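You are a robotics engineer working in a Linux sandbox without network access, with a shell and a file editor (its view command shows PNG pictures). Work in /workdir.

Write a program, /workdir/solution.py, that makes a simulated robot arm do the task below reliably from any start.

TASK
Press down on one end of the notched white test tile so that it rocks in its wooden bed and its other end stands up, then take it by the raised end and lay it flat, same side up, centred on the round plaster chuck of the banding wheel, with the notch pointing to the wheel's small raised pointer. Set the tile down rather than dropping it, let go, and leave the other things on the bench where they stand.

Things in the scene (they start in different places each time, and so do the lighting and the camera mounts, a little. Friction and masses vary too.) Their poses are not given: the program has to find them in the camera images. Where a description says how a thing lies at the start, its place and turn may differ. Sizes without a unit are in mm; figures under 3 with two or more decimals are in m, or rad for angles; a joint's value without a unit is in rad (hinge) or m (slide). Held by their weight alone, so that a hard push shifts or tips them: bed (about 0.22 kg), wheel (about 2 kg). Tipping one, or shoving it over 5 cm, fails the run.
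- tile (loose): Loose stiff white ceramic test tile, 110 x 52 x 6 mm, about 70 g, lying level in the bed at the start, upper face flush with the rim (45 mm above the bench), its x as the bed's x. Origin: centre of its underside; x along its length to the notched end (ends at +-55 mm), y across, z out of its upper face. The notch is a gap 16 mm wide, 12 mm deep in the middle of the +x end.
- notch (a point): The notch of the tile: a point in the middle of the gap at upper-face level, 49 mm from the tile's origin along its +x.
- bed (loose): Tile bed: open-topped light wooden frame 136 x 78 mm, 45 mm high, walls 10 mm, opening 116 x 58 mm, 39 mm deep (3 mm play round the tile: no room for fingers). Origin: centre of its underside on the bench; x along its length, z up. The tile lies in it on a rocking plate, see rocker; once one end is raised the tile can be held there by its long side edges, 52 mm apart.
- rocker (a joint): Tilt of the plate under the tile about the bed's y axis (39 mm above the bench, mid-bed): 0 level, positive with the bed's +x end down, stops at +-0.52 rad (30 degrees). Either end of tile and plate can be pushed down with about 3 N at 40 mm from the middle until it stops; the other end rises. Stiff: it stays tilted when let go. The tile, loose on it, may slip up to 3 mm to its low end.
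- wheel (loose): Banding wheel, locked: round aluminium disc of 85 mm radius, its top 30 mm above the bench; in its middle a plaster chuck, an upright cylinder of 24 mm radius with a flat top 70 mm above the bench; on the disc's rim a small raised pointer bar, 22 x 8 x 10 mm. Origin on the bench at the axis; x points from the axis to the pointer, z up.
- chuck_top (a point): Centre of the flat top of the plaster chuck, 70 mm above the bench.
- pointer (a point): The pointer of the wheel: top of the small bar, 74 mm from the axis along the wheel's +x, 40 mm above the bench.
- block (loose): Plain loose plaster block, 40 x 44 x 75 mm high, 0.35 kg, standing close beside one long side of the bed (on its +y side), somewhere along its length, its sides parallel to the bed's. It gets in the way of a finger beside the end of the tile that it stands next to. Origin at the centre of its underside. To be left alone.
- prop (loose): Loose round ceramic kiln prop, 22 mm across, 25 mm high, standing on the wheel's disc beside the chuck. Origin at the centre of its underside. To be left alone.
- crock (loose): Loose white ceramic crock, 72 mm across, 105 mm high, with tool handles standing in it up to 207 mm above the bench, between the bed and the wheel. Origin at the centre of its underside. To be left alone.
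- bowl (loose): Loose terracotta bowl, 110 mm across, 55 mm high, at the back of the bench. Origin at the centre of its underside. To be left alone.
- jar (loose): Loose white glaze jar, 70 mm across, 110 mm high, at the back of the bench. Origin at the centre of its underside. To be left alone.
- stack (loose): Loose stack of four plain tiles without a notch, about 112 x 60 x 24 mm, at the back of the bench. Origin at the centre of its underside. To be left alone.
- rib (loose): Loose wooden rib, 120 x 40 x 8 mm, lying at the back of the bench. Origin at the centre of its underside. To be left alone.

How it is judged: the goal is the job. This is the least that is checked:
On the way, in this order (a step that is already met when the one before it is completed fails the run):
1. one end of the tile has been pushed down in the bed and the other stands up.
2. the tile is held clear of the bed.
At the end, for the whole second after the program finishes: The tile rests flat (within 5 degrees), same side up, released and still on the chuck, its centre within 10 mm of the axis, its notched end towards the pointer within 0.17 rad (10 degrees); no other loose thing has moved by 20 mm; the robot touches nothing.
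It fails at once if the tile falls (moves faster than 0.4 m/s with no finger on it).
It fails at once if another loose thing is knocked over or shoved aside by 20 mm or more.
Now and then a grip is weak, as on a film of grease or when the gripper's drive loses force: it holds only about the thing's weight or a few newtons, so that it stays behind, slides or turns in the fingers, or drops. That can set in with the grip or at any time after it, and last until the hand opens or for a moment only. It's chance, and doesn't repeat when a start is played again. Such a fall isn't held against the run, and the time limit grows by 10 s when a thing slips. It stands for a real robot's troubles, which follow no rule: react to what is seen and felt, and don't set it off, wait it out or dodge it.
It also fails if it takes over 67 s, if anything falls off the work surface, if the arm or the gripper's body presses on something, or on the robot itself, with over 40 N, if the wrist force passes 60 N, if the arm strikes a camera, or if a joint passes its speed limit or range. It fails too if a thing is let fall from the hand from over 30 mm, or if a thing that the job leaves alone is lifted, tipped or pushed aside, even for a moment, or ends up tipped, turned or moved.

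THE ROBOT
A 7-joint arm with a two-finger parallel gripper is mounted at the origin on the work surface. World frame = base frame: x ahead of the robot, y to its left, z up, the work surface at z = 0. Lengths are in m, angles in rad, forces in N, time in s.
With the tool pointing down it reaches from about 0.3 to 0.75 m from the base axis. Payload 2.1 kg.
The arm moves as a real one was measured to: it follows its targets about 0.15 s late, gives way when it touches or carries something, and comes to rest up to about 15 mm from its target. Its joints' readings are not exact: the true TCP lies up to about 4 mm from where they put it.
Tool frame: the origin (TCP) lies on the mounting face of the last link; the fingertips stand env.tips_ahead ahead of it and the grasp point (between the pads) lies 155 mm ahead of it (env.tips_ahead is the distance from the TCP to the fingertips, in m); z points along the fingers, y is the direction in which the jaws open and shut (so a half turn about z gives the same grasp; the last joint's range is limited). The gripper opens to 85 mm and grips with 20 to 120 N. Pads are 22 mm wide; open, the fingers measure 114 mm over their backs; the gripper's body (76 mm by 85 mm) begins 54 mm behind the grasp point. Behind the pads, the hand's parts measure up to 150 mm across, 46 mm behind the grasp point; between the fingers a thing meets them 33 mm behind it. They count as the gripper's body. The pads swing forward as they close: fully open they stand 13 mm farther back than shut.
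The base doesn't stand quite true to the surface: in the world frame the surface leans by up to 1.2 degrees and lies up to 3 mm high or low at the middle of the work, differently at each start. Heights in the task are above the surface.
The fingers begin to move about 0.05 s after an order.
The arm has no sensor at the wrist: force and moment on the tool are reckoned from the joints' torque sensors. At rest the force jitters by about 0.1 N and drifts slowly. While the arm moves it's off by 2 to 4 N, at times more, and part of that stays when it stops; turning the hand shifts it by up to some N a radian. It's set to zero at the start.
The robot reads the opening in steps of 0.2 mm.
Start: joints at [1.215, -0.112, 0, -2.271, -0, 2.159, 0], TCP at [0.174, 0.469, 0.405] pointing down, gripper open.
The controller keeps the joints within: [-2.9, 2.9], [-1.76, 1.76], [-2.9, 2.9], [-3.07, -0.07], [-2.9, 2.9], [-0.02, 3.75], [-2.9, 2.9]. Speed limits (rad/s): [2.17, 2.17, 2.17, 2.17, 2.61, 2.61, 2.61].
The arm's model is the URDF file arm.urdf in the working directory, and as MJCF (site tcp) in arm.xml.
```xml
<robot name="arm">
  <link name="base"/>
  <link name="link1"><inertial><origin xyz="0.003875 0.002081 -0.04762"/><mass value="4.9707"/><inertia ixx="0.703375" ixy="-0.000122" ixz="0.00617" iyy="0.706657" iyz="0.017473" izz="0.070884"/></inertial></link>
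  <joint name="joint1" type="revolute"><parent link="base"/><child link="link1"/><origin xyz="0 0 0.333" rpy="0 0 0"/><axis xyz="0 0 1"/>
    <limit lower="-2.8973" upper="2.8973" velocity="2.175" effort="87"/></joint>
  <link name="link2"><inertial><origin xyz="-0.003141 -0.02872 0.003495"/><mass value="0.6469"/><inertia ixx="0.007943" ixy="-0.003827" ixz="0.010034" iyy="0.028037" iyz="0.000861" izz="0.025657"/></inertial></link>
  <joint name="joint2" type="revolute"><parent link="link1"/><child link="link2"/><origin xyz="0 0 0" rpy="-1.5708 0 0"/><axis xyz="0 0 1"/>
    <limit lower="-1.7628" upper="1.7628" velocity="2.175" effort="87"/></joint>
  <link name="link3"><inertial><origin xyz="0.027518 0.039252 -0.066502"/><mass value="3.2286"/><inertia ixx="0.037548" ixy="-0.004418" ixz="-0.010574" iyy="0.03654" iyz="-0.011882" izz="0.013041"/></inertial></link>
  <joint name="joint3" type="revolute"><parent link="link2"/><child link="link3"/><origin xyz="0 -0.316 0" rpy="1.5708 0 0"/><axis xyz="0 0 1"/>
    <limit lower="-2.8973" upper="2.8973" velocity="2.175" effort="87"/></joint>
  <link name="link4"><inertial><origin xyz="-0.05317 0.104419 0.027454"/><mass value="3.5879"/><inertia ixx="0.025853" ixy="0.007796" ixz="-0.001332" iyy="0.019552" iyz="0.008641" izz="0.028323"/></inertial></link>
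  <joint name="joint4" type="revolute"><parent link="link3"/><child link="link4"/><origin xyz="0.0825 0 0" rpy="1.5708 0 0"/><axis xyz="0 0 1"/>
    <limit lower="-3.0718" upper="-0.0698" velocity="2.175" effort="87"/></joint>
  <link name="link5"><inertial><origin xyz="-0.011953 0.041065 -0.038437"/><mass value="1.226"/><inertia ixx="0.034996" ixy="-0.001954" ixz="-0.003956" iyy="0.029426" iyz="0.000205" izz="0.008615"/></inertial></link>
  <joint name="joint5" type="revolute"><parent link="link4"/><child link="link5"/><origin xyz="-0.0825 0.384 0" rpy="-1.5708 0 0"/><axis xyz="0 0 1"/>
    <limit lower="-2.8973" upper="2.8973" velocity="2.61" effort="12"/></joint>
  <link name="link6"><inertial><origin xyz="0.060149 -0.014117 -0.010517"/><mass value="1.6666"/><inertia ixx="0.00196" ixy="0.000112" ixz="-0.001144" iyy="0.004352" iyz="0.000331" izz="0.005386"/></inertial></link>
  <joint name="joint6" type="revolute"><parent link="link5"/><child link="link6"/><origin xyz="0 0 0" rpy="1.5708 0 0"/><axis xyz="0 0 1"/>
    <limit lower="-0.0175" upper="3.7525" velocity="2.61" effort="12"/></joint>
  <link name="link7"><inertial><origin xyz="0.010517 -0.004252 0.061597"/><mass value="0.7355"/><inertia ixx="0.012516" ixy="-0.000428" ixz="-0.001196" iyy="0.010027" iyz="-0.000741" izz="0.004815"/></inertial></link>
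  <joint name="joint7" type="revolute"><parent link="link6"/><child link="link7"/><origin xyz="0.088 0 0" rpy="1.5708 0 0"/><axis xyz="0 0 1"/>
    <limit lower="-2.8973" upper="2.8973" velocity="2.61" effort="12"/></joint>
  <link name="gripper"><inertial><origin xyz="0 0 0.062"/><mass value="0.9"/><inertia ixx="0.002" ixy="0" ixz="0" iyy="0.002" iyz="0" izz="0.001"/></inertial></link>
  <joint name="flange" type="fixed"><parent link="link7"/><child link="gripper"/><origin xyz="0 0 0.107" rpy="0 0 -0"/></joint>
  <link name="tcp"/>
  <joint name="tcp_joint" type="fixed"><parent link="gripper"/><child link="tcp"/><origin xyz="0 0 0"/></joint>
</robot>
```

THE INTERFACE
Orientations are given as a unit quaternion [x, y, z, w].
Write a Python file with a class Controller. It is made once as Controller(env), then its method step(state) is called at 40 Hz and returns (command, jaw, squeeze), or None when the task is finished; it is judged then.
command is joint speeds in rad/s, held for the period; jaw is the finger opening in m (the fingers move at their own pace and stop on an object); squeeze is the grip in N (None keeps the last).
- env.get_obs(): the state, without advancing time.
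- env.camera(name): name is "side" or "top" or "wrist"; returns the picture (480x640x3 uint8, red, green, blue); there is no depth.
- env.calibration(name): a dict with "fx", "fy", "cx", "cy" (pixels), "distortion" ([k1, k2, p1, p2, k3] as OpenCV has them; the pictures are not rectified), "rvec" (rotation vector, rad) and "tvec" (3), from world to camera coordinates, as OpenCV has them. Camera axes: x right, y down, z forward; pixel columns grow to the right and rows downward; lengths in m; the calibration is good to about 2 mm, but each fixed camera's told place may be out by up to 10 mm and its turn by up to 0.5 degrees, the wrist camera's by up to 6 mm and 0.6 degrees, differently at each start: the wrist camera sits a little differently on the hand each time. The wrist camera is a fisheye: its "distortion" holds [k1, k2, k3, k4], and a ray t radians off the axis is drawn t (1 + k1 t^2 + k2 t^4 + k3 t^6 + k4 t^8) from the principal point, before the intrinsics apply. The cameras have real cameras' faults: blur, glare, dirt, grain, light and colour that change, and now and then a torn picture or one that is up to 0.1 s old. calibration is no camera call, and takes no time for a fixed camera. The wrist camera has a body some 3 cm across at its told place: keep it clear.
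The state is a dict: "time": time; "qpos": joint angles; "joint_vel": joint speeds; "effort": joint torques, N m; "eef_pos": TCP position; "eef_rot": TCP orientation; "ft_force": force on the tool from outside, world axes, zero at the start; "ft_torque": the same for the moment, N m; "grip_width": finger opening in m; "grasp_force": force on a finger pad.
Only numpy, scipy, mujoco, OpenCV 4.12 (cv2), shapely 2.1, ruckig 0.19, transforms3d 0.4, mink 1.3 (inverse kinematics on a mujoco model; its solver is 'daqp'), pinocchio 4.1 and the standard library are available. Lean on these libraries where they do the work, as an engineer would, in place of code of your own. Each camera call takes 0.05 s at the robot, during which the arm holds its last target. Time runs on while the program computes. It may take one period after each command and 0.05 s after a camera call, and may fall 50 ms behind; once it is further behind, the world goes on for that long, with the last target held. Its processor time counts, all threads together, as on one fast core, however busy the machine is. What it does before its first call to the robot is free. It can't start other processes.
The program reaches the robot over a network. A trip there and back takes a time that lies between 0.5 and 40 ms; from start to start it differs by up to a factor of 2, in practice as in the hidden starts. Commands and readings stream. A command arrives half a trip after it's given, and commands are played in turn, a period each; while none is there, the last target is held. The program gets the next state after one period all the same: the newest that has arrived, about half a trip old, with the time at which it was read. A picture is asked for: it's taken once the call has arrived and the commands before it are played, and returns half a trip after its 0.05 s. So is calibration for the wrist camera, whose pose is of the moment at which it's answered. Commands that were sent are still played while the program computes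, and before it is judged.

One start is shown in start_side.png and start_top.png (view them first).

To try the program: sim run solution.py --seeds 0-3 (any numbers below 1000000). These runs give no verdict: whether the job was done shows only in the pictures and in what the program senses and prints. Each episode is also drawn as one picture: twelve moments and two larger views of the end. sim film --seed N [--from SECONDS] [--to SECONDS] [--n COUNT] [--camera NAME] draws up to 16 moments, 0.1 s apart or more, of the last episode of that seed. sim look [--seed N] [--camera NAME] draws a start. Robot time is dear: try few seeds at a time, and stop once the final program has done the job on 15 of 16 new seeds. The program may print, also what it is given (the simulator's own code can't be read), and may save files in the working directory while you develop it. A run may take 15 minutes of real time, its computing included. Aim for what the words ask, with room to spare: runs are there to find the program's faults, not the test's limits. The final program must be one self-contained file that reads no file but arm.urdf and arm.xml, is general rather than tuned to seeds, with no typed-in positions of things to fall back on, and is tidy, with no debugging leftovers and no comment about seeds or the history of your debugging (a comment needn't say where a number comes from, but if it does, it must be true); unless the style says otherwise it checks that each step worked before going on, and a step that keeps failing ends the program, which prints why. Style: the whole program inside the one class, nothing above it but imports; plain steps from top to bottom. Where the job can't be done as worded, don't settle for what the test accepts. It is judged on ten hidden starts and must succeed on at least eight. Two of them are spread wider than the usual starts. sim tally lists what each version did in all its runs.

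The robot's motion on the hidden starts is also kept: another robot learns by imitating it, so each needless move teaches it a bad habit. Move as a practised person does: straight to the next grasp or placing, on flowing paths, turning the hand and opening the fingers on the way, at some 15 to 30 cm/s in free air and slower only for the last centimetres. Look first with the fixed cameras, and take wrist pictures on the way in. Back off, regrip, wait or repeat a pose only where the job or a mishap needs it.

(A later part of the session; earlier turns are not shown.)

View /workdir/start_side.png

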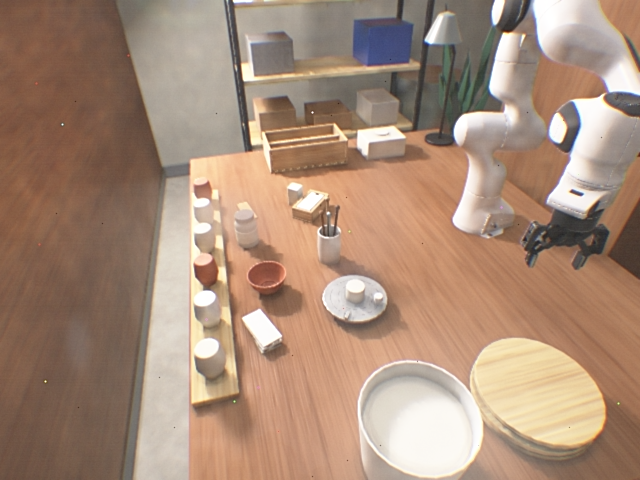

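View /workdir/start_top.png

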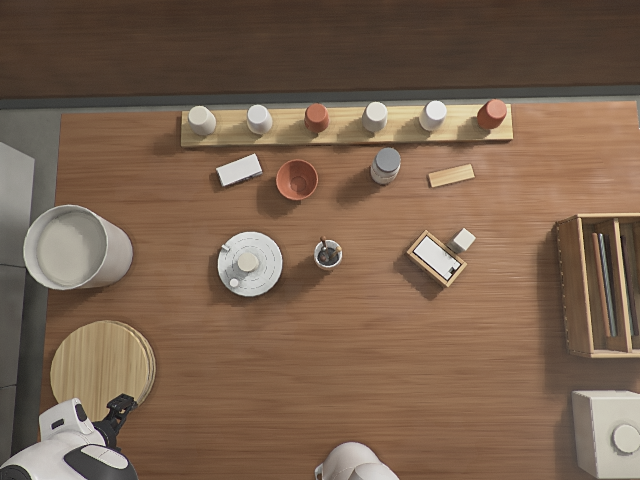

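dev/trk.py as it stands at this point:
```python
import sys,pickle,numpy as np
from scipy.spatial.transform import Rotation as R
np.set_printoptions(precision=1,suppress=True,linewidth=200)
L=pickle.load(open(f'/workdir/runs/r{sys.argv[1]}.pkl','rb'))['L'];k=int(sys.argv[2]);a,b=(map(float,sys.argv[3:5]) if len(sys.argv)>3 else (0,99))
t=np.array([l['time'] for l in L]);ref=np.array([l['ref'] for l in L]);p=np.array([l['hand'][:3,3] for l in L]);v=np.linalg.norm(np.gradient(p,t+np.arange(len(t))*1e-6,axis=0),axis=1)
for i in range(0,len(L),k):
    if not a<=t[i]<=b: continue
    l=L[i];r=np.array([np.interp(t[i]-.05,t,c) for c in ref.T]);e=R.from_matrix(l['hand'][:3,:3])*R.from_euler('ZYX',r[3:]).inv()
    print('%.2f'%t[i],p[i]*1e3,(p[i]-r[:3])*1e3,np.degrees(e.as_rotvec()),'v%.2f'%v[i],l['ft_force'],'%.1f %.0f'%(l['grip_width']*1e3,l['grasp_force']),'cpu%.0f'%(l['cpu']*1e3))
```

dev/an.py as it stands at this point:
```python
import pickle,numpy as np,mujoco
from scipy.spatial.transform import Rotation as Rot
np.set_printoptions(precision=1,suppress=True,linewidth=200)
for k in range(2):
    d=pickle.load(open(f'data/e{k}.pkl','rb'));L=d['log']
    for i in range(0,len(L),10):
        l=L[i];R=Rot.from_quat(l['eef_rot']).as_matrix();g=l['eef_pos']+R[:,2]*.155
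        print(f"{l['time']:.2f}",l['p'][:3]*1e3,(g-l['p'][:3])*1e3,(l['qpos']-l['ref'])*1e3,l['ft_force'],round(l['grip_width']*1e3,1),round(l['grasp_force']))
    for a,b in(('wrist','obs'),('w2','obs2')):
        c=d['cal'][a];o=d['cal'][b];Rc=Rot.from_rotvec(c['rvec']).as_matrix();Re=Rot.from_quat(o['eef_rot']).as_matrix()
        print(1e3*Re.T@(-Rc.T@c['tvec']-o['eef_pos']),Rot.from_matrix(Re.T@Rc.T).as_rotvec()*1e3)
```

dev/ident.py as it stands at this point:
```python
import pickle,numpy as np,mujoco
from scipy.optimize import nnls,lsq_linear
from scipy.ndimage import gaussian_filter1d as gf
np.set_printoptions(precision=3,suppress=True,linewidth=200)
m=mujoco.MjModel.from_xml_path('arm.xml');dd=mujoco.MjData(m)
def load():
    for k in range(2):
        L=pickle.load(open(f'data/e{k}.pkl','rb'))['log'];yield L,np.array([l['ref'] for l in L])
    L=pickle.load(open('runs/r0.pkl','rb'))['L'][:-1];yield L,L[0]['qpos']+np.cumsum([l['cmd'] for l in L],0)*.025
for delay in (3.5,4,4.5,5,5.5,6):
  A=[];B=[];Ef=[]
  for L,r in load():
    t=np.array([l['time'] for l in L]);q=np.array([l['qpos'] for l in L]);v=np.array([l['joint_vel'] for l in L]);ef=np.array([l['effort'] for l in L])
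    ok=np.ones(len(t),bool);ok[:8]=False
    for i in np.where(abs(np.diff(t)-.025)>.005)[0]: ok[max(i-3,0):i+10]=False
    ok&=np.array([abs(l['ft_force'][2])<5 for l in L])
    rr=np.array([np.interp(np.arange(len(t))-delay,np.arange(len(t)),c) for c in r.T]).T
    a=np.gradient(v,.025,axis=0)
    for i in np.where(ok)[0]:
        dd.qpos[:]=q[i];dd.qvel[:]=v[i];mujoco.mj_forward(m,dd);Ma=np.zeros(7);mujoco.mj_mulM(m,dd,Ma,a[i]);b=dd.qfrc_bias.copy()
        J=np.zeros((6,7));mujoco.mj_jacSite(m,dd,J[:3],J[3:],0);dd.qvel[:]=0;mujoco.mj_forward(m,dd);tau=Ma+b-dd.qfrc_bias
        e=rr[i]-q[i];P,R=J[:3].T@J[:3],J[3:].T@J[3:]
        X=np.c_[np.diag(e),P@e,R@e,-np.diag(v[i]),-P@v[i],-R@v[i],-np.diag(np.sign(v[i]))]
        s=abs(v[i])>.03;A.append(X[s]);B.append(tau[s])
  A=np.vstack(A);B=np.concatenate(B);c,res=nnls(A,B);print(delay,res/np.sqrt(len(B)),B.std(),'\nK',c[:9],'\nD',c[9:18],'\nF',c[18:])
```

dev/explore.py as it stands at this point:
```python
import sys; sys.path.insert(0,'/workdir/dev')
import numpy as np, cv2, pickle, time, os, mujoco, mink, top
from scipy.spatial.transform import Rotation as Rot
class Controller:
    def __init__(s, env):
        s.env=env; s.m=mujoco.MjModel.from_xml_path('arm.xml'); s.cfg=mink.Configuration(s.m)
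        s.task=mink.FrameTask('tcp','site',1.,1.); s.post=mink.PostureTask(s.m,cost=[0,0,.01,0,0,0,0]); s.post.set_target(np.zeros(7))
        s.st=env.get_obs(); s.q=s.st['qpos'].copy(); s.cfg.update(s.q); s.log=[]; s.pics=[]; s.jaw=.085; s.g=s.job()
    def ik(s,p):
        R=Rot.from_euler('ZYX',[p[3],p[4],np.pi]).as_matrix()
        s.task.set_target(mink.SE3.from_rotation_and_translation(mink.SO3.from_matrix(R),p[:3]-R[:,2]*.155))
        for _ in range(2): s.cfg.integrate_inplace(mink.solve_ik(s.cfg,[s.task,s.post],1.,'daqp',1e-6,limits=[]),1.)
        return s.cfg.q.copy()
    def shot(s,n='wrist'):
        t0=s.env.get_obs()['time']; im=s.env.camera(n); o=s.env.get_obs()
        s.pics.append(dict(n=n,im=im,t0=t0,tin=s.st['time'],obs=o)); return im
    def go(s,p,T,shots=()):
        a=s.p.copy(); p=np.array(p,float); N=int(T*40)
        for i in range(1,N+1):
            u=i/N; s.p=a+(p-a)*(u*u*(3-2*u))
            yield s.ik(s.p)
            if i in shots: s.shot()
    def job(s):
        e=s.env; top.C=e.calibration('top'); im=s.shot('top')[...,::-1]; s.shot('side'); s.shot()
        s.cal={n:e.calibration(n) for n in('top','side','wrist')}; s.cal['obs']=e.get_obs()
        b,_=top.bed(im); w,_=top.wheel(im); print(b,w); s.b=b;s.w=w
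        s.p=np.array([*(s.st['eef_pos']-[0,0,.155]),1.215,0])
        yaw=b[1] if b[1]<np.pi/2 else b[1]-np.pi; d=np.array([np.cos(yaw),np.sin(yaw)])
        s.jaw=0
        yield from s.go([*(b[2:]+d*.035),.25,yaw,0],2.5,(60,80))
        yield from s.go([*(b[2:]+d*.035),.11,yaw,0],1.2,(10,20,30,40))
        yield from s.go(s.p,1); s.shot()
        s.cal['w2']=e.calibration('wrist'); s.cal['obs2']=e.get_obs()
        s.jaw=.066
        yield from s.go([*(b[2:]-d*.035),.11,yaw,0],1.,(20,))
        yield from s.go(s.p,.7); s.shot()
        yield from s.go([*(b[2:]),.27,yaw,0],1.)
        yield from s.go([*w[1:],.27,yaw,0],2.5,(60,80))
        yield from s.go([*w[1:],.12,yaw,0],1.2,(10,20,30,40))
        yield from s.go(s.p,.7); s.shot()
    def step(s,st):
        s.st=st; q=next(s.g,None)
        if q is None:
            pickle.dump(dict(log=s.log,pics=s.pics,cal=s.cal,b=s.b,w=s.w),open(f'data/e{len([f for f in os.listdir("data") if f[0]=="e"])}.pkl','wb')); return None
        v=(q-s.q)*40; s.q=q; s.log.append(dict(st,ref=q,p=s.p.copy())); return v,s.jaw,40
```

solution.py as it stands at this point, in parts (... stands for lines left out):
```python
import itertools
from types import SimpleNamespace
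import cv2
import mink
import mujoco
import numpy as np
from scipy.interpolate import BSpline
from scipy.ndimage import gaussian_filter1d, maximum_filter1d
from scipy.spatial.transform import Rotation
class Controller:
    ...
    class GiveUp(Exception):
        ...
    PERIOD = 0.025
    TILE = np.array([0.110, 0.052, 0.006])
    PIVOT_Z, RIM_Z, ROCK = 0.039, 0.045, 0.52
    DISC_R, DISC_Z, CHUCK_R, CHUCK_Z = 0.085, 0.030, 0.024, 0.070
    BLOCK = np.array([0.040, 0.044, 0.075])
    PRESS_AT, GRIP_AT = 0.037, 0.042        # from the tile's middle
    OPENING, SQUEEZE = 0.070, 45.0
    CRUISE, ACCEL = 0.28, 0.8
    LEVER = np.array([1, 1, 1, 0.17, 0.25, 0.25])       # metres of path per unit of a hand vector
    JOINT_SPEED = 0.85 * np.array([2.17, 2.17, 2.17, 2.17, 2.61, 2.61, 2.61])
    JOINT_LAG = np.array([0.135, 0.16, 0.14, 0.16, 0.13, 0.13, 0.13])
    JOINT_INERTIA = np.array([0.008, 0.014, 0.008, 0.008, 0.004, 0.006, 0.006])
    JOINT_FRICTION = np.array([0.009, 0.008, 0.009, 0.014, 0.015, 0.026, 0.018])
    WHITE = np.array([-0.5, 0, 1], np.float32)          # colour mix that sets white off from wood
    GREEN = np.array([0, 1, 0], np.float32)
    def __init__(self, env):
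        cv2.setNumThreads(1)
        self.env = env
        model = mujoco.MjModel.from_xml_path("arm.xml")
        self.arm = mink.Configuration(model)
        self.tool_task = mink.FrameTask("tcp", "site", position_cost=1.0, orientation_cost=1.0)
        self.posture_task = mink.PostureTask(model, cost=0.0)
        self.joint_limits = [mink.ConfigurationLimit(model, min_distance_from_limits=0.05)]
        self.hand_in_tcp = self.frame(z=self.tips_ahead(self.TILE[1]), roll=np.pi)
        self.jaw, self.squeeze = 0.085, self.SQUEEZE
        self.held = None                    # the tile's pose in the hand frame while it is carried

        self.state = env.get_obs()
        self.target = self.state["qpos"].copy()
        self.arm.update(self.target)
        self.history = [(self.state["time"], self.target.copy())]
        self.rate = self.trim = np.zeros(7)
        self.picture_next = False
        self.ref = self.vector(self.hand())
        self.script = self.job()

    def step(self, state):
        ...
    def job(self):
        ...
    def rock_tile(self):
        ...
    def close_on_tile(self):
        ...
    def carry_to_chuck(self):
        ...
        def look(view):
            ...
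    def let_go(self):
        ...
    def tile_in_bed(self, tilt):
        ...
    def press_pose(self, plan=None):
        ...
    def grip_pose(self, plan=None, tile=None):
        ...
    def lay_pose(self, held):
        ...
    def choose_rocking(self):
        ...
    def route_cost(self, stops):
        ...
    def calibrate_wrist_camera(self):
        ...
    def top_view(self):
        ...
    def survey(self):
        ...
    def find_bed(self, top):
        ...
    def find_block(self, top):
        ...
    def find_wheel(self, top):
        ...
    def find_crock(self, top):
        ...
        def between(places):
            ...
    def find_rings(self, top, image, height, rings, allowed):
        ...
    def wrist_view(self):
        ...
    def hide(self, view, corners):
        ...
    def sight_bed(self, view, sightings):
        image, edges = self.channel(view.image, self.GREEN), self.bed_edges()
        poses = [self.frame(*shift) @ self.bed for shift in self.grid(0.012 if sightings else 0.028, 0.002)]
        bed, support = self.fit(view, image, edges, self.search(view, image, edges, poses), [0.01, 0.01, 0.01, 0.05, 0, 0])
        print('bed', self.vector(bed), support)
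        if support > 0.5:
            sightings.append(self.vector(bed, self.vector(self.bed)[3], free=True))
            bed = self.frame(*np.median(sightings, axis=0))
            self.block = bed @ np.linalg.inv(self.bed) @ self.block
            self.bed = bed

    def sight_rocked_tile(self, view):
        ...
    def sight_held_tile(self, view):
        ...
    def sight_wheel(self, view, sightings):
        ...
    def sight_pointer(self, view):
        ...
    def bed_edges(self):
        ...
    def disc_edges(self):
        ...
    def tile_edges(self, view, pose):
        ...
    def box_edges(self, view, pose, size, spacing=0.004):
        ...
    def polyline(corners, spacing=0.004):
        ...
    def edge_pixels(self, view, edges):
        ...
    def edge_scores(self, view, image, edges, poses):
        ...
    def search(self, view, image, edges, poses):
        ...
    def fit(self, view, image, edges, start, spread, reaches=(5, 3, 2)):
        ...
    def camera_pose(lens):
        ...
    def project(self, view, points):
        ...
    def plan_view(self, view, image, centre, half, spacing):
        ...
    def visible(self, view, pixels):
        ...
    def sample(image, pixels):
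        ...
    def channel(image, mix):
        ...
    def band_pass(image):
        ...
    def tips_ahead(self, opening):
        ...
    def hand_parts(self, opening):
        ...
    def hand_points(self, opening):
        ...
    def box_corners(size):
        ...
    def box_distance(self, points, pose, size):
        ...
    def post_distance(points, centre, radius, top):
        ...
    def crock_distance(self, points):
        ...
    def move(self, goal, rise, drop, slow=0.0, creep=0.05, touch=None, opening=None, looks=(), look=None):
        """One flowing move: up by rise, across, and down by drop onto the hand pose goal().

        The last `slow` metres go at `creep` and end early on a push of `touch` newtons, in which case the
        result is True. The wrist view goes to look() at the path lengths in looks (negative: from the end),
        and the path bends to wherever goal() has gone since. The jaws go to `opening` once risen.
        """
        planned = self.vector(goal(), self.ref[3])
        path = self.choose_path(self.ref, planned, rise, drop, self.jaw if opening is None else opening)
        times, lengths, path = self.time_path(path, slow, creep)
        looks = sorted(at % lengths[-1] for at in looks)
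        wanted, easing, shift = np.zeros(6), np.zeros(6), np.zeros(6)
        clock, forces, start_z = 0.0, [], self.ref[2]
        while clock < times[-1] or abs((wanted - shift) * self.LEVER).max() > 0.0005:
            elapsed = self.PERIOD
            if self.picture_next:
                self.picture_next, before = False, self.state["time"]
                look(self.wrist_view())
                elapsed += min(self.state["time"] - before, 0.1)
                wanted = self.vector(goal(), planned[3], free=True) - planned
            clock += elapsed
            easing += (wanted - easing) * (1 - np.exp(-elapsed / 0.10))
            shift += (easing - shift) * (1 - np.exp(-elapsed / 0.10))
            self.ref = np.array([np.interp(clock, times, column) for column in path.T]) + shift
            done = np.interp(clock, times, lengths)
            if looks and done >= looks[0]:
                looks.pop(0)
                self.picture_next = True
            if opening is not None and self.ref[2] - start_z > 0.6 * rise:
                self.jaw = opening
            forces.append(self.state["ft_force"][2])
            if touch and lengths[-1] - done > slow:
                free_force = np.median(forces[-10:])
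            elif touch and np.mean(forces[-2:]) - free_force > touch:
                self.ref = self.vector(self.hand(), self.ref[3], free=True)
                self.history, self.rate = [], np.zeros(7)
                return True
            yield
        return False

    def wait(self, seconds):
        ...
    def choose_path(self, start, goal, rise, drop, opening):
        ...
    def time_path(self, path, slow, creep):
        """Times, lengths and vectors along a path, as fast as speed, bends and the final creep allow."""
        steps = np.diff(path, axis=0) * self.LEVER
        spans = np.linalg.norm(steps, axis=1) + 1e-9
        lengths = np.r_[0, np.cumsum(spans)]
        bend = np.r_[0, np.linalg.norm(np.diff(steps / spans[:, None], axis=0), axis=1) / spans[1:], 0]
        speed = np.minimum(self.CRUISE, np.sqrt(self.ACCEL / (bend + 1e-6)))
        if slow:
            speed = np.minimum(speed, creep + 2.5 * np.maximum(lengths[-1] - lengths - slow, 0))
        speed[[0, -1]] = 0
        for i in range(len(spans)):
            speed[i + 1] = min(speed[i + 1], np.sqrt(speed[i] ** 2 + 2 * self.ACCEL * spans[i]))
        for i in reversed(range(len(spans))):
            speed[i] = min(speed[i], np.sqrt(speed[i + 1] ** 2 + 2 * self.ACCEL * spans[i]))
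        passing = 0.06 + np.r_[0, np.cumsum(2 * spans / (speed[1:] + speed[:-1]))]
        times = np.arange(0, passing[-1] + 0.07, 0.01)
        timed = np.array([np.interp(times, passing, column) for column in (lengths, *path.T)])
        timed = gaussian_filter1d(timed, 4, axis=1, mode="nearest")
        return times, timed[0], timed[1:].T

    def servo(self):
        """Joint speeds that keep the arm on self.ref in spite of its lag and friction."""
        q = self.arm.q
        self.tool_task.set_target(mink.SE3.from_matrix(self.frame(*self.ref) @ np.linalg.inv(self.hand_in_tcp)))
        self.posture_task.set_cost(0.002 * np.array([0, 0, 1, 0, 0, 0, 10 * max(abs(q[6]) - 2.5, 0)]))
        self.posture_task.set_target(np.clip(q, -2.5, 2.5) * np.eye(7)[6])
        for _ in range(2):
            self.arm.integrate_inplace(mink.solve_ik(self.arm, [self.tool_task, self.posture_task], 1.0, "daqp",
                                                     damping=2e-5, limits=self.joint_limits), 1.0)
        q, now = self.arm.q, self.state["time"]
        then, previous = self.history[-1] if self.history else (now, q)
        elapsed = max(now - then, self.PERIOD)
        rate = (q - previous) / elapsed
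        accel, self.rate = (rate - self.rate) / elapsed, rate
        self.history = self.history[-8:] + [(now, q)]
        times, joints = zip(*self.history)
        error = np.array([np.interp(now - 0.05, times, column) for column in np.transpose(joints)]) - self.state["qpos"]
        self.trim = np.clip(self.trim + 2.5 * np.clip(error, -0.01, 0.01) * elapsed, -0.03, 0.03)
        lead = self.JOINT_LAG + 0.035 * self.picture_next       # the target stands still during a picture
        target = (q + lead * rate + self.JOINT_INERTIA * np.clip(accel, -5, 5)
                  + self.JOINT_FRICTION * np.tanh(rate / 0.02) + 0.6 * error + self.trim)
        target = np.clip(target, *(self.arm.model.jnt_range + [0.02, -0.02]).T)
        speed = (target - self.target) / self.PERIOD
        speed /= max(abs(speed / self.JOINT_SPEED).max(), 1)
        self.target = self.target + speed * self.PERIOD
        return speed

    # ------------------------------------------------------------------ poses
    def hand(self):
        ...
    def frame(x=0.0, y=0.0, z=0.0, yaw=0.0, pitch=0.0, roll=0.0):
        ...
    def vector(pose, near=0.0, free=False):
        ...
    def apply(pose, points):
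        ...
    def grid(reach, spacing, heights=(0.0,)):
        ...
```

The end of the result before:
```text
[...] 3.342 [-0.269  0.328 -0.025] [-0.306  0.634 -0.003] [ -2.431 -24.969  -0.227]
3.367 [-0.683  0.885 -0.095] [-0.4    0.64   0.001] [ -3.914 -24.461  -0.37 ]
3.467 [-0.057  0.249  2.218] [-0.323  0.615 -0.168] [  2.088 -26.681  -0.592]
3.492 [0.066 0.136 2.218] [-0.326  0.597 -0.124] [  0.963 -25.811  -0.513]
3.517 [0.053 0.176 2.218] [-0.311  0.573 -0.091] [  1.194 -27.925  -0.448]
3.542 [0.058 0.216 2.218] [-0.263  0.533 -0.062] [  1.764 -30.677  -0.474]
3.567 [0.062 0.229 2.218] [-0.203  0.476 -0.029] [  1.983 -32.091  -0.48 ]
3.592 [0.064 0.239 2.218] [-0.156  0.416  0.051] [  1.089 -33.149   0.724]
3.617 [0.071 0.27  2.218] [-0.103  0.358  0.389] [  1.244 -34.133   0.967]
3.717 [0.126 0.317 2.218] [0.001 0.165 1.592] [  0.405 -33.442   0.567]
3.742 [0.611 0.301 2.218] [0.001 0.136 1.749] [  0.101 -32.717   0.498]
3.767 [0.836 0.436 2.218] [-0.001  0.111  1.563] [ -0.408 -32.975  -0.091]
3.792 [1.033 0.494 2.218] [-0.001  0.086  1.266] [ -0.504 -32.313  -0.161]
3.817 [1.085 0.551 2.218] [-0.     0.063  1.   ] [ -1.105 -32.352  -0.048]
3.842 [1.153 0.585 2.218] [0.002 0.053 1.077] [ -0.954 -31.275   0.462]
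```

```bash
cd /workdir; cat > dev/plant.py <<'E'
import pickle,numpy as np,mujoco
from scipy.optimize import least_squares
np.set_printoptions(precision=3,suppress=True,linewidth=200)
P0=np.array([40,30,50,25,35,25,10,600,12, 4,6,5,5,3,2,1,30,2, .6,.9,.6,.8,.6,.6,.35, .1])
class Plant:
    def __init__(s,p,q):
        s.m=m=mujoco.MjModel.from_xml_path('/workdir/arm.xml');m.opt.gravity[:]=0;m.opt.timestep=.005;m.dof_frictionloss[:]=p[18:25];m.dof_damping[:]=p[9:16]
        m.dof_solimp[:,:2]=.99,.999;s.d=mujoco.MjData(m);s.d.qpos[:]=q;s.p=p;s.J=np.zeros((6,7));mujoco.mj_forward(m,s.d)
        s.K=np.repeat(p[7:9],3);s.D=np.repeat(p[16:18],3)
    def step(s,r):
        d,J=s.d,s.J;mujoco.mj_jacSite(s.m,d,J[:3],J[3:],0);e=r-d.qpos
        d.qfrc_applied[:]=s.p[:7]*e+J.T@(s.K*(J@e)-s.D*(J@d.qvel));mujoco.mj_step(s.m,d)
def runs():
    for k in range(2):
        L=pickle.load(open(f'data/e{k}.pkl','rb'))['log'];t=np.array([l['time'] for l in L]);tc=np.r_[t[1:]-.025,t[-1]]
        yield t,tc,np.array([l['qpos'] for l in L]),np.array([l['ref'] for l in L])
    L=pickle.load(open('runs/r0.pkl','rb'))['L'][:-1];t=np.array([l['time'] for l in L]);tc=np.r_[t[1:]-.025,t[-1]]
    yield t,tc,np.array([l['qpos'] for l in L]),L[0]['qpos']+np.cumsum([l['cmd'] for l in L],0)*.025
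def sim(p,run):
    t,tc,q,r=run;pl=Plant(p,q[0]);T=np.arange(0,t[-1]+.01,.005)
    kt=np.c_[tc,tc+.0249].ravel()+p[-1];kr=np.stack([np.r_[r[:1],r[:-1]],r],1).reshape(-1,7)
    R=np.array([np.interp(T,kt,c) for c in kr.T]).T;Q=[]
    for x in R: Q.append(pl.d.qpos.copy());pl.step(x)
    return np.array([np.interp(t,T,c) for c in np.array(Q).T]).T-q
if __name__=='__main__':
    R=list(runs())
    f=lambda x:np.r_[np.concatenate([sim(P0*np.exp(x-1),r)[::3].ravel() for r in R]),.02*(x-1)]
    o=least_squares(f,np.ones(26),diff_step=.02,max_nfev=10,loss='soft_l1',f_scale=.004);p=P0*np.exp(o.x-1);print(p[:9],p[9:18],p[18:],sep='\n');np.save('dev/p.npy',p)
    for r in R: e=sim(p,r);print(e.std(0)*1e3,e.mean(0)*1e3)
E
time python dev/plant.py
```

```text
[ 40.764  28.253  45.466  16.155  31.78   21.634   6.685 704.641  10.681]
[ 4.926  6.237  4.857  4.723  2.996  2.031  0.625 35.734  1.486]
[0.798 0.995 0.716 0.698 0.722 0.622 0.37  0.09 ]
[1.382 1.47  0.682 1.969 0.408 3.595 2.277] [ 0.429 -2.776 -0.012  0.799  0.313 -5.282  1.775]
[0.745 1.347 1.055 1.816 0.773 3.985 1.297] [ 0.388 -2.217 -0.473  1.977  0.328 -5.949  2.082]
[2.729 4.189 3.329 3.203 2.127 4.817 7.379] [ 0.932 -2.482 -1.699  2.127  0.454 -3.053  3.612]

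real	0m25.352s
user	0m28.049s
sys	0m0.123s
```

```bash
cd /workdir; python - <<'E'
import re
s=open('solution.py').read()
a=s.index('    JOINT_LAG');b=s.index('    WHITE =')
s=s[:a]+'''    # The arm's give: springs and dampers in the joints and at the tool, dry friction and a delay.
    JOINT_SPRING, TOOL_SPRING = np.array([40, 30, 47, 18, 33, 22, 8]), np.repeat([700, 11], 3)
    JOINT_DAMPER, TOOL_DAMPER = np.array([4.8, 6, 5, 4.7, 3, 2, 0.7]), np.repeat([36, 1.5], 3)
    JOINT_FRICTION, DELAY = np.array([0.7, 0.9, 0.65, 0.65, 0.65, 0.58, 0.35]), 0.11
'''+s[b:]
a=s.index('        q, now = self.arm.q');b=s.index('        target = np.clip(target')
s=s[:a]+'''        q, now = self.arm.q, self.state["time"]
        then, previous = self.history[-1] if self.history else (now, q)
        elapsed = max(now - then, self.PERIOD)
        rate = (q - previous) / elapsed
        accel, self.rate = np.clip((rate - self.rate) / elapsed, -6, 6), rate
        self.history = self.history[-10:] + [(now, q)]

        times, joints = zip(*self.history)
        error = np.array([np.interp(now - self.DELAY, times, column) for column in np.transpose(joints)]) - self.state["qpos"]
        self.trim = np.clip(self.trim + 2.0 * np.clip(error, -0.01, 0.01) * elapsed, -0.03, 0.03)

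        jacobian = self.arm.get_frame_jacobian("tcp", "site")
        spring = np.diag(self.JOINT_SPRING) + jacobian.T * self.TOOL_SPRING @ jacobian
        damper = np.diag(self.JOINT_DAMPER) + jacobian.T * self.TOOL_DAMPER @ jacobian
        self.drive += 0.6 * (self.arm.get_inertia_matrix() @ accel + self.JOINT_FRICTION * np.tanh(rate / 0.015) - self.drive)
        target = q + np.linalg.solve(spring, damper @ rate + self.drive) + self.trim
        if self.picture_next:               # the target stands still during a picture, so let it run ahead
            target += 0.03 * rate
'''+s[b:]
s=s.replace("self.rate = self.trim = np.zeros(7)","self.rate, self.trim, self.drive = np.zeros((3, 7))")
s=s.replace("self.history = [(self.state[\"time\"], self.target.copy())]","self.history = []")
s=s.replace("if touch and lengths[-1] - done > slow:","if touch and lengths[-1] - np.interp(clock - self.DELAY, times, lengths) > slow:")
s=s.replace("sightings.append(self.vector(bed, self.vector(self.bed)[3], free=True))","sightings.append(self.vector(bed, sightings[0][3] if sightings else 0.0, free=True))")
s=s.replace("passing = 0.06 +","passing = 0.1 +").replace("passing[-1] + 0.07, 0.01","passing[-1] + 0.11, 0.01").replace("gaussian_filter1d(timed, 4,","gaussian_filter1d(timed, 5,")
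open('solution.py','w').write(s)
E
cat > dev/bench.py <<'E'
import sys;sys.path[:0]=['/workdir','/workdir/dev']
import numpy as np,mujoco,pickle,off,plant
from scipy.spatial.transform import Rotation as R
from solution import Controller
class Env(off.Env):
    def __init__(s,k,p):
        s.k=k;q=off.P['obs']['qpos'];s.pl=plant.Plant(p,q);s.t=0;s.kt=[0];s.kr=[q.copy()];s.w=.0853;s.jaw=.085;s.live=False;s.tr=[]
    def adv(s,T):
        for _ in range(round(T/.005)):
            kt=s.kt[-20:];kr=np.array(s.kr[-20:]);s.pl.step(np.array([np.interp(s.t-s.pl.p[-1],kt,c) for c in kr.T]));s.t+=.005;s.w+=np.clip(s.jaw-s.w,-7.5e-4,7.5e-4)
    def cmd(s,v,jaw):
        s.kt+=[s.t+1e-6,s.t+.025];s.kr+=[s.kr[-1],s.kr[-1]+v*.025];s.jaw=jaw;s.adv(.025)
    def get_obs(s):
        d=s.pl.d;return dict(time=s.t,qpos=d.qpos.copy(),joint_vel=d.qvel.copy(),eef_pos=d.site_xpos[0].copy(),eef_rot=R.from_matrix(d.site_xmat[0].reshape(3,3)).as_quat(),ft_force=np.zeros(3),grip_width=s.w,grasp_force=45)
    def camera(s,n):
        s.adv(.07);return super().camera(n)
class C(Controller):
    def sight_bed(s,*a):pass
    sight_rocked_tile=sight_held_tile=sight_wheel=sight_bed
def run(k,p):
    e=Env(k,p);c=C(e);L=[]
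    import io,contextlib
    with contextlib.redirect_stdout(io.StringIO()):
      while True:
        r=c.step(e.get_obs())
        if r is None:break
        H=c.hand();pts=c.apply(H,c.hand_points(e.w))
        L.append(dict(c.state,ref=c.ref.copy(),hand=H,cmd=r[0],cpu=0,crock=c.crock_distance(pts).min(),block=c.box_distance(pts,c.block,c.BLOCK).min()));e.cmd(*r[:2])
    return c,L
if __name__=='__main__':
  for k in eval(sys.argv[1]):
    p=np.load('dev/p.npy');p[:25]*=np.exp(np.random.default_rng(k).normal(0,.08,25))
    c,L=run(k,p);pickle.dump(dict(L=L),open('runs/rb.pkl','wb'))
    t=np.array([l['time'] for l in L]);ref=np.array([l['ref'] for l in L]);P=np.array([l['hand'][:3,3] for l in L])
    e=np.linalg.norm(P-np.array([np.interp(t-.11,t,x) for x in ref.T[:3]]).T,axis=1);Q=np.array([l['qpos'] for l in L]);V=np.array([l['joint_vel'] for l in L])
    print(k,'T%.1f err max %.1f low %.1f'%(t[-1],e.max()*1e3,e[P[:,2]<.075].max()*1e3),'crock %.0f block %.0f'%(min(l['crock'] for l in L)*1e3,min(l['block'] for l in L)*1e3),'q7 %.2f q3 %.2f q4 %.2f %.2f vmax %.2f'%(abs(Q[:,6]).max(),abs(Q[:,2]).max(),Q[:,3].min(),Q[:,3].max(),(abs(V)/c.JOINT_SPEED*.85).max()),'turn %.1f cost %.1f'%(abs(np.diff(ref[:,3])).sum(),c.plan.cost),'zmax %.2f'%P[len(P)//2:,2].max())
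E
sed -i 's/t\[i\]-.05/t[i]-.11/' dev/trk.py; python dev/bench.py "[1]"; python dev/trk.py b 4
```

```text
1 T14.2 err max 6.4 low 4.1 crock 61 block 16 q7 1.78 q3 0.04 q4 -2.73 -1.92 vmax 0.44 turn 4.5 cost 4.5 zmax 0.19
0.28 [174.2 468.7 234.2] [-0.   0.1  0. ] [-0.  0.  0.] v0.00 [0. 0. 0.] 85.0 45 cpu0
0.38 [174.2 468.7 234.2] [-0.   0.1  0. ] [-0.  0.  0.] v0.00 [0. 0. 0.] 70.0 45 cpu0
0.48 [174.3 468.5 234.2] [-0.5  1.2  0. ] [-0.   0.   0.2] v0.01 [0. 0. 0.] 55.0 45 cpu0
0.58 [176.  464.6 233.7] [-1.   2.1 -0.1] [-0.1  0.   0.2] v0.07 [0. 0. 0.] 40.0 45 cpu0
0.68 [180.8 454.6 233.1] [-1.2  2.6 -0.1] [-0.2  0.1  0.3] v0.15 [0. 0. 0.] 25.0 45 cpu0
0.78 [189.5 436.8 232.2] [-0.7  2.5  0.1] [-0.3  0.2  0.3] v0.24 [0. 0. 0.] 10.0 45 cpu0
0.88 [200.8 413.  231.2] [0.  1.2 0.5] [-0.1  0.3  0.2] v0.28 [0. 0. 0.] 0.0 45 cpu0
0.98 [212.1 388.1 230. ] [ 0.3 -0.1  0.8] [-0.   0.3  0.1] v0.27 [0. 0. 0.] 0.0 45 cpu0
1.08 [222.3 364.4 228.5] [-0.6 -0.1  0.7] [0.1 0.2 0.1] v0.25 [0. 0. 0.] 0.0 45 cpu0
1.18 [232.3 341.  226.6] [-1.7  0.2  0.3] [0.  0.2 0.1] v0.26 [0. 0. 0.] 0.0 45 cpu0
1.28 [243.1 317.7 224.8] [-2.   0.6 -0. ] [-0.   0.2  0.1] v0.26 [0. 0. 0.] 0.0 45 cpu0
1.38 [254.5 294.3 223.2] [-1.6  0.9 -0.3] [-0.   0.1  0.1] v0.26 [0. 0. 0.] 0.0 45 cpu0
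1.48 [266.1 270.8 221.6] [-1.1  1.2 -0.4] [-0.   0.   0.1] v0.26 [0. 0. 0.] 0.0 45 cpu0
1.58 [277.5 247.3 220.1] [-0.8  1.3 -0.4] [0.  0.  0.1] v0.26 [0. 0. 0.] 0.0 45 cpu0
1.68 [288.8 223.7 218.7] [-0.6  1.4 -0.4] [ 0.  -0.   0.2] v0.26 [0. 0. 0.] 0.0 45 cpu0
1.78 [299.7 200.  217.3] [-0.7  1.5 -0.3] [ 0.  -0.   0.2] v0.26 [0. 0. 0.] 0.0 45 cpu0
1.88 [310.5 176.3 216. ] [-1.1  1.5 -0.1] [0.  0.  0.2] v0.26 [0. 0. 0.] 0.0 45 cpu0
1.98 [321.6 152.9 214.7] [-1.   1.8  0. ] [ 0.1 -0.   0.2] v0.26 [0. 0. 0.] 0.0 45 cpu0
2.08 [332.6 129.3 213.6] [-1.1  1.9  0.4] [ 0.1 -0.2  0.2] v0.26 [0. 0. 0.] 0.0 45 cpu0
2.18 [343.5 105.5 211.9] [-1.2  1.8  0.1] [ 0.1 -0.3  0.2] v0.26 [0. 0. 0.] 0.0 45 cpu0
2.28 [354.7  81.7 210.4] [-1.1  1.7  0.1] [ 0.1 -0.3  0.2] v0.26 [0. 0. 0.] 0.0 45 cpu0
2.38 [366.1  57.7 209. ] [-0.8  1.5  0.2] [-0.  -0.3  0.2] v0.27 [0. 0. 0.] 0.0 45 cpu0
2.48 [377.4  33.6 207.5] [-0.6  1.1  0.2] [-0.1 -0.2  0.2] v0.27 [0. 0. 0.] 0.0 45 cpu0
2.58 [388.6   9.4 206. ] [-0.4  0.6  0.1] [-0.2 -0.1  0.3] v0.27 [0. 0. 0.] 0.0 45 cpu0
2.68 [399.7 -14.7 204.5] [-0.5  0.2  0. ] [-0.3 -0.1  0.3] v0.26 [0. 0. 0.] 0.0 45 cpu0
2.78 [410.7 -38.3 202.9] [-0.5  0.2 -0. ] [-0.3 -0.   0.3] v0.26 [0. 0. 0.] 0.0 45 cpu0
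2.88 [421.7 -61.8 201.5] [-0.6  0.5  0. ] [-0.3  0.   0.4] v0.26 [0. 0. 0.] 0.0 45 cpu0
2.98 [432.7 -85.3 199.8] [-0.7  0.6  0.3] [-0.2  0.   0.3] v0.26 [0. 0. 0.] 0.0 45 cpu0
3.15 [ 451.4 -126.1  192.7] [-0.3 -0.8  1.8] [-0.2 -0.  -0. ] v0.26 [0. 0. 0.] 0.0 45 cpu0
3.32 [ 465.7 -157.4  174.5] [-0.3 -1.6  1.5] [-0.   0.1 -0.1] v0.20 [0. 0. 0.] 0.0 45 cpu0
3.42 [ 470.  -166.4  158.8] [ 0.4 -3.   0.1] [-0.   0.2 -0.5] v0.16 [0. 0. 0.] 0.0 45 cpu0
3.59 [ 470.7 -165.6  128.1] [-0.   0.3  1.3] [-0.   0.2 -0.2] v0.22 [0. 0. 0.] 0.0 45 cpu0
3.69 [ 469.2 -164.3  105.8] [-1.5  1.7 -2.6] [-0.   0.2 -0.1] v0.19 [0. 0. 0.] 0.0 45 cpu0
3.79 [ 469.7 -165.2   90.7] [-1.   0.7 -2.9] [-0.1  0.1 -0.2] v0.11 [0. 0. 0.] 0.0 45 cpu0
3.89 [ 470.7 -166.6   81.6] [-0.1 -0.7 -0.7] [-0.1 -0.1 -0.3] v0.08 [0. 0. 0.] 0.0 45 cpu0
3.99 [ 471.  -166.9   74.5] [ 0.3 -1.   1.2] [-0.1 -0.1 -0.3] v0.07 [0. 0. 0.] 0.0 45 cpu0
4.09 [ 470.9 -166.8   68.3] [ 0.2 -0.9  1.9] [-0.1 -0.  -0.3] v0.06 [0. 0. 0.] 0.0 45 cpu0
4.19 [ 470.7 -166.8   62.7] [-0.  -0.9  1.7] [-0.1  0.  -0.3] v0.05 [0. 0. 0.] 0.0 45 cpu0
4.29 [ 470.6 -166.7   57.4] [-0.2 -0.8  1.1] [-0.1  0.1 -0.3] v0.05 [0. 0. 0.] 0.0 45 cpu0
4.39 [ 470.4 -166.7   52.3] [-0.3 -0.8  0.5] [-0.1  0.1 -0.3] v0.05 [0. 0. 0.] 0.0 45 cpu0
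4.49 [ 470.3 -166.6   47.3] [-0.4 -0.7 -0. ] [-0.1  0.1 -0.3] v0.05 [0. 0. 0.] 0.0 45 cpu0
4.59 [ 470.3 -166.6   42.6] [-0.4 -0.7 -0.3] [-0.1  0.1 -0.3] v0.05 [0. 0. 0.] 0.0 45 cpu0
4.69 [ 470.3 -166.6   38.1] [-0.5 -0.7 -0.2] [-0.1  0.  -0.3] v0.04 [0. 0. 0.] 0.0 45 cpu0
4.79 [ 470.2 -166.5   33.8] [-0.6 -0.6 -0. ] [-0.1  0.  -0.2] v0.04 [0. 0. 0.] 0.0 45 cpu0
4.89 [ 470.  -166.5   29.6] [-0.7 -0.5  0.1] [-0.1  0.  -0.2] v0.04 [0. 0. 0.] 0.0 45 cpu0
4.99 [ 469.9 -166.3   26.1] [-0.8 -0.4 -0.3] [-0.1 -0.  -0.2] v0.03 [0. 0. 0.] 0.0 45 cpu0
5.09 [ 469.9 -166.1   24.7] [-0.8 -0.2 -0.5] [-0.1 -0.  -0.2] v0.00 [0. 0. 0.] 0.0 45 cpu0
5.19 [ 470.  -165.9   24.7] [-0.7 -0.  -0.4] [-0.1 -0.  -0.2] v0.00 [0. 0. 0.] 0.0 45 cpu0
5.29 [ 470.3 -165.9   25.2] [-0.4  0.  -1.5] [-0.1 -0.1 -0.2] v0.02 [0. 0. 0.] 0.0 45 cpu0
5.39 [ 471.3 -166.2   30.7] [ 0.6 -0.3 -3.3] [-0.2 -0.2 -0.1] v0.10 [0. 0. 0.] 0.0 45 cpu0
5.49 [ 472.2 -166.4   45.5] [ 1.4 -0.5 -3.4] [-0.2 -0.3 -0.1] v0.19 [0. 0. 0.] 0.0 45 cpu0
5.59 [ 472.4 -166.4   67.5] [ 1.5 -0.5 -0.2] [-0.2 -0.3 -0.1] v0.22 [0. 0. 0.] 11.3 45 cpu0
5.69 [ 473.  -166.6   86.2] [-0.1  0.2  3.6] [-0.1 -0.1 -0. ] v0.15 [0. 0. 0.] 26.3 45 cpu0
5.79 [ 477.6 -168.1   96.8] [-2.7  1.2  3.4] [0.1 0.4 0. ] v0.11 [0. 0. 0.] 41.3 45 cpu0
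5.89 [ 489.9 -172.4  103.1] [-4.   1.6  2.4] [0.2 0.6 0.1] v0.18 [0. 0. 0.] 56.3 45 cpu0
6.06 [ 520.5 -183.1  104.7] [-1.4  0.7  0.8] [-0.   0.2  0.2] v0.17 [0. 0. 0.] 70.0 45 cpu0
6.16 [ 534.7 -188.1  100.9] [ 1.1 -0.2 -0.3] [-0.2 -0.1  0.2] v0.12 [0. 0. 0.] 70.0 45 cpu0
6.26 [ 541.4 -190.7   94.5] [ 1.6 -0.6 -1.1] [-0.1 -0.1  0.2] v0.09 [0. 0. 0.] 70.0 45 cpu0
6.43 [ 541.4 -191.    79. ] [ 0.2 -0.5 -1.5] [-0.1  0.2  0.1] v0.10 [0. 0. 0.] 70.0 45 cpu0
6.53 [ 541.1 -191.    70.9] [-0.1 -0.5 -1.5] [-0.   0.2  0.1] v0.06 [0. 0. 0.] 70.0 45 cpu0
6.63 [ 541.1 -191.    65.8] [-0.1 -0.5 -0.4] [-0.1  0.1  0.1] v0.04 [0. 0. 0.] 70.0 45 cpu0
6.73 [ 541.1 -191.    62. ] [-0.1 -0.4  0.7] [-0.1  0.1  0.1] v0.03 [0. 0. 0.] 70.0 45 cpu0
6.83 [ 540.9 -190.9   58.6] [-0.3 -0.3  1.4] [-0.1  0.1  0.1] v0.04 [0. 0. 0.] 70.0 45 cpu0
6.93 [ 540.7 -190.7   54.7] [-0.5 -0.2  1. ] [-0.1  0.1  0.1] v0.04 [0. 0. 0.] 70.0 45 cpu0
7.03 [ 540.5 -190.6   52.2] [-0.7 -0.1 -0.2] [-0.1  0.1  0.1] v0.01 [0. 0. 0.] 70.0 45 cpu0
7.13 [ 540.5 -190.6   52. ] [-0.8 -0.  -0.3] [-0.1  0.1  0.1] v0.00 [0. 0. 0.] 66.2 45 cpu0
7.23 [ 540.5 -190.6   52. ] [-0.7  0.  -0.3] [-0.   0.1  0.1] v0.00 [0. 0. 0.] 51.2 45 cpu0
7.33 [ 540.5 -190.5   52.1] [-0.7  0.  -0.3] [-0.   0.1  0.1] v0.00 [0. 0. 0.] 36.2 45 cpu0
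7.43 [ 540.5 -190.5   52.1] [-0.7  0.1 -0.3] [-0.   0.1  0.1] v0.00 [0. 0. 0.] 21.2 45 cpu0
7.53 [ 540.5 -190.5   52.1] [-0.7  0.1 -0.3] [-0.   0.1  0.1] v0.00 [0. 0. 0.] 6.2 45 cpu0
7.63 [ 540.5 -190.5   52.1] [-0.7  0.1 -0.3] [-0.   0.1  0.1] v0.00 [0. 0. 0.] 0.0 45 cpu0
7.73 [ 540.6 -190.5   52.1] [-0.6  0.1 -0.3] [-0.   0.1  0.1] v0.00 [0. 0. 0.] 0.0 45 cpu0
7.83 [ 540.9 -190.6   52.7] [-0.4 -0.  -1.3] [-0.   0.   0.1] v0.03 [0. 0. 0.] 0.0 45 cpu0
7.93 [ 542.4 -191.1   58.6] [ 1.2 -0.5 -2.7] [-0.1 -0.3  0.1] v0.10 [0. 0. 0.] 0.0 45 cpu0
8.10 [ 544.1 -191.7   89.1] [ 2.9 -1.1 -2. ] [-0.2 -0.4  0.1] v0.25 [0. 0. 0.] 0.0 45 cpu0
8.20 [ 543.4 -191.3  115.9] [ 2.2 -0.9  3.3] [-0.2 -0.4  0.1] v0.25 [0. 0. 0.] 0.0 45 cpu0
8.30 [ 541.2 -189.3  135.5] [ 0.7 -0.3  6.3] [-0.  -0.3 -0.1] v0.14 [0. 0. 0.] 0.0 45 cpu0
8.40 [ 538.5 -182.5  144.7] [1.  0.3 2.6] [ 0.3 -0.2 -0.4] v0.12 [0. 0. 0.] 0.0 45 cpu0
8.50 [ 533.2 -170.1  151.4] [ 1.5  0.  -1.5] [ 0.4 -0.2 -0.6] v0.18 [0. 0. 0.] 0.0 45 cpu0
8.67 [ 518.7 -138.2  161.9] [ 1.4  1.4 -1.5] [ 0.5 -0.1 -0.2] v0.22 [0. 0. 0.] 0.0 45 cpu0
8.77 [ 510.2 -120.9  165.9] [ 1.6 -0.1 -0.5] [ 0.4 -0.3 -0.7] v0.20 [0. 0. 0.] 0.0 45 cpu0
8.87 [ 501.  -102.1  167.2] [ 0.9 -0.3 -0.6] [ 0.3 -0.2 -0.5] v0.21 [0. 0. 0.] 0.0 45 cpu0
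8.97 [493.1 -82.4 168.5] [ 0.5  0.2 -0.6] [ 0.2 -0.2 -0.4] v0.21 [0. 0. 0.] 0.0 45 cpu0
9.07 [486.7 -62.3 170.1] [ 0.3  0.9 -0.2] [ 0.3 -0.2 -0.3] v0.21 [0. 0. 0.] 0.0 45 cpu0
9.17 [481.5 -42.8 171.7] [0.1 0.8 0.1] [ 0.3 -0.2 -0.2] v0.20 [0. 0. 0.] 0.0 45 cpu0
9.27 [477.1 -23.5 172.7] [-0.4  0.5 -0.1] [ 0.3 -0.2 -0.2] v0.20 [0. 0. 0.] 0.0 45 cpu0
9.37 [474.1  -4.2 174. ] [-0.6  0.1 -0. ] [ 0.2 -0.1 -0.2] v0.20 [0. 0. 0.] 0.0 45 cpu0
9.47 [472.1  15.1 175.9] [-0.8 -0.4  0.6] [ 0.2 -0.2 -0.2] v0.19 [0. 0. 0.] 0.0 45 cpu0
9.57 [471.2  34.5 177.3] [-0.7 -0.7  0.8] [ 0.2 -0.1 -0.2] v0.19 [0. 0. 0.] 0.0 45 cpu0
9.67 [471.3  54.  178.2] [-0.5 -1.   0.4] [ 0.1 -0.1 -0.3] v0.20 [0. 0. 0.] 0.0 45 cpu0
9.77 [472.2  73.6 179. ] [-0.2 -1.2 -0.1] [ 0.1 -0.1 -0.3] v0.20 [0. 0. 0.] 0.0 45 cpu0
9.87 [473.9  93.3 179.9] [-0.  -1.2 -0.4] [ 0.1 -0.  -0.3] v0.20 [0. 0. 0.] 0.0 45 cpu0
9.97 [476.2 113.  181.1] [ 0.  -1.2 -0.5] [ 0.1  0.  -0.3] v0.20 [0. 0. 0.] 0.0 45 cpu0
10.07 [479.3 132.6 182.4] [-0.  -1.1 -0.4] [ 0.1  0.  -0.3] v0.20 [0. 0. 0.] 0.0 45 cpu0
10.17 [483.3 152.1 183.9] [-0.2 -1.  -0.2] [ 0.   0.  -0.3] v0.20 [0. 0. 0.] 0.0 45 cpu0
10.27 [488.2 171.4 185.3] [-0.4 -1.1 -0. ] [ 0.   0.  -0.3] v0.20 [0. 0. 0.] 0.0 45 cpu0
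10.37 [494.3 190.4 186.6] [-0.5 -1.2  0.1] [ 0.   0.  -0.4] v0.20 [0. 0. 0.] 0.0 45 cpu0
10.47 [501.6 209.2 187.9] [-0.6 -1.3  0.1] [ 0.   0.  -0.4] v0.20 [0. 0. 0.] 0.0 45 cpu0
10.57 [510.1 227.9 189.1] [-0.6 -1.3  0.1] [ 0.  -0.  -0.3] v0.21 [0. 0. 0.] 0.0 45 cpu0
10.67 [519.7 246.2 190.2] [-0.8 -1.3  0.2] [-0.   0.  -0.4] v0.21 [0. 0. 0.] 0.0 45 cpu0
10.77 [529.7 264.  190.9] [-1.1 -1.6  0.5] [-0.1  0.1 -0.4] v0.21 [0. 0. 0.] 0.0 45 cpu0
10.94 [547.6 295.4 187.2] [-0.4 -0.1  1.7] [-0.2  0.1  0.2] v0.22 [0. 0. 0.] 0.0 45 cpu0
11.04 [555.8 310.9 180.4] [-0.5  0.9  1.7] [-0.3  0.2  0.2] v0.17 [0. 0. 0.] 0.0 45 cpu0
11.21 [563.5 320.9 159.9] [1.3 0.8 0.5] [-0.4  0.1  0.8] v0.13 [0. 0. 0.] 0.0 45 cpu0
11.31 [564.8 321.4 146.9] [2.  0.3 3.1] [-0.3  0.2  0.9] v0.17 [0. 0. 0.] 0.0 45 cpu0
11.48 [562.1 320.1 115.5] [-0.7 -1.1 -1.8] [-0.2  0.2  0.2] v0.16 [0. 0. 0.] 0.0 45 cpu0
11.58 [561.6 321.1 103.3] [-1.1 -0.1 -2.2] [-0.   0.1  0.1] v0.09 [0. 0. 0.] 0.0 45 cpu0
11.68 [562.  321.7  96.5] [-0.7  0.5 -0. ] [ 0. -0. -0.] v0.06 [0. 0. 0.] 0.0 45 cpu0
11.78 [562.4 321.5  91. ] [-0.4  0.3  1.4] [ 0.  -0.1 -0.1] v0.05 [0. 0. 0.] 0.0 45 cpu0
11.88 [562.6 321.1  85.7] [-0.2 -0.1  1.6] [-0.  -0.1 -0.1] v0.05 [0. 0. 0.] 0.0 45 cpu0
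11.98 [562.6 320.9  80.8] [-0.2 -0.3  0.9] [-0.  -0.  -0.1] v0.05 [0. 0. 0.] 0.0 45 cpu0
12.08 [562.5 320.9  76.7] [-0.3 -0.3  0.1] [-0.  -0.  -0.1] v0.04 [0. 0. 0.] 0.0 45 cpu0
12.18 [562.4 321.   73.5] [-0.4 -0.2 -0.3] [-0.  -0.  -0.1] v0.03 [0. 0. 0.] 0.0 45 cpu0
12.28 [562.3 321.1  70.9] [-0.5 -0.1 -0.3] [-0. -0. -0.] v0.02 [0. 0. 0.] 0.0 45 cpu0
12.38 [562.3 321.1  68.6] [-0.5 -0.1 -0.1] [-0. -0. -0.] v0.02 [0. 0. 0.] 0.0 45 cpu0
12.48 [562.2 321.1  66.3] [-0.5 -0.1  0.1] [-0. -0.  0.] v0.02 [0. 0. 0.] 0.0 45 cpu0
12.58 [562.2 321.   63.9] [-0.6 -0.2  0.1] [-0. -0.  0.] v0.02 [0. 0. 0.] 0.0 45 cpu0
12.68 [562.2 320.9  61.4] [-0.6 -0.3  0.1] [-0. -0.  0.] v0.03 [0. 0. 0.] 0.0 45 cpu0
12.78 [562.2 320.8  58.9] [-0.6 -0.4  0. ] [-0. -0.  0.] v0.02 [0. 0. 0.] 0.0 45 cpu0
12.88 [562.2 320.6  56.9] [-0.6 -0.6 -0.2] [-0. -0.  0.] v0.01 [0. 0. 0.] 0.0 45 cpu0
12.98 [562.1 320.4  55.9] [-0.7 -0.8 -0. ] [-0.  0.  0.] v0.01 [0. 0. 0.] 0.0 45 cpu0
13.08 [561.9 320.3  55.2] [-0.9 -0.9  0.1] [-0.   0.1  0. ] v0.00 [0. 0. 0.] 0.0 45 cpu0
13.18 [561.9 320.4  55.2] [-0.9 -0.8  0.2] [-0.   0.1  0. ] v0.00 [0. 0. 0.] 15.0 45 cpu0
13.28 [561.8 320.5  55.2] [-1.  -0.7  0.2] [-0.   0.1  0. ] v0.00 [0. 0. 0.] 30.0 45 cpu0
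13.38 [561.8 320.5  55.2] [-1.  -0.7  0.2] [-0.   0.1  0. ] v0.00 [0. 0. 0.] 45.0 45 cpu0
13.48 [561.8 320.5  55.2] [-1.  -0.6  0.2] [-0.   0.1  0. ] v0.00 [0. 0. 0.] 60.0 45 cpu0
13.58 [561.9 320.7  55.4] [-0.9 -0.5 -0.5] [-0.   0.1  0.1] v0.01 [0. 0. 0.] 75.0 45 cpu0
13.68 [562.6 321.8  58.6] [-0.2  0.6 -2.7] [ 0.2 -0.1  0.1] v0.07 [0. 0. 0.] 75.0 45 cpu0
13.78 [563.9 322.3  70.7] [ 1.1  1.2 -3.8] [ 0.3 -0.3  0.1] v0.17 [0. 0. 0.] 75.0 45 cpu0
13.88 [564.8 322.   92.2] [ 2.   0.8 -2.5] [ 0.2 -0.5  0.1] v0.25 [0. 0. 0.] 75.0 45 cpu0
13.98 [565.6 321.8 117.4] [2.8 0.6 2.4] [ 0.1 -0.5  0. ] v0.22 [0. 0. 0.] 75.0 45 cpu0
14.08 [565.2 321.5 133.5] [2.5 0.3 5.1] [ 0.1 -0.4  0. ] v0.10 [0. 0. 0.] 75.0 45 cpu0
14.18 [564.  321.4 137.3] [1.2 0.2 3.2] [-0.  -0.2  0.1] v0.01 [0. 0. 0.] 75.0 45 cpu0
```

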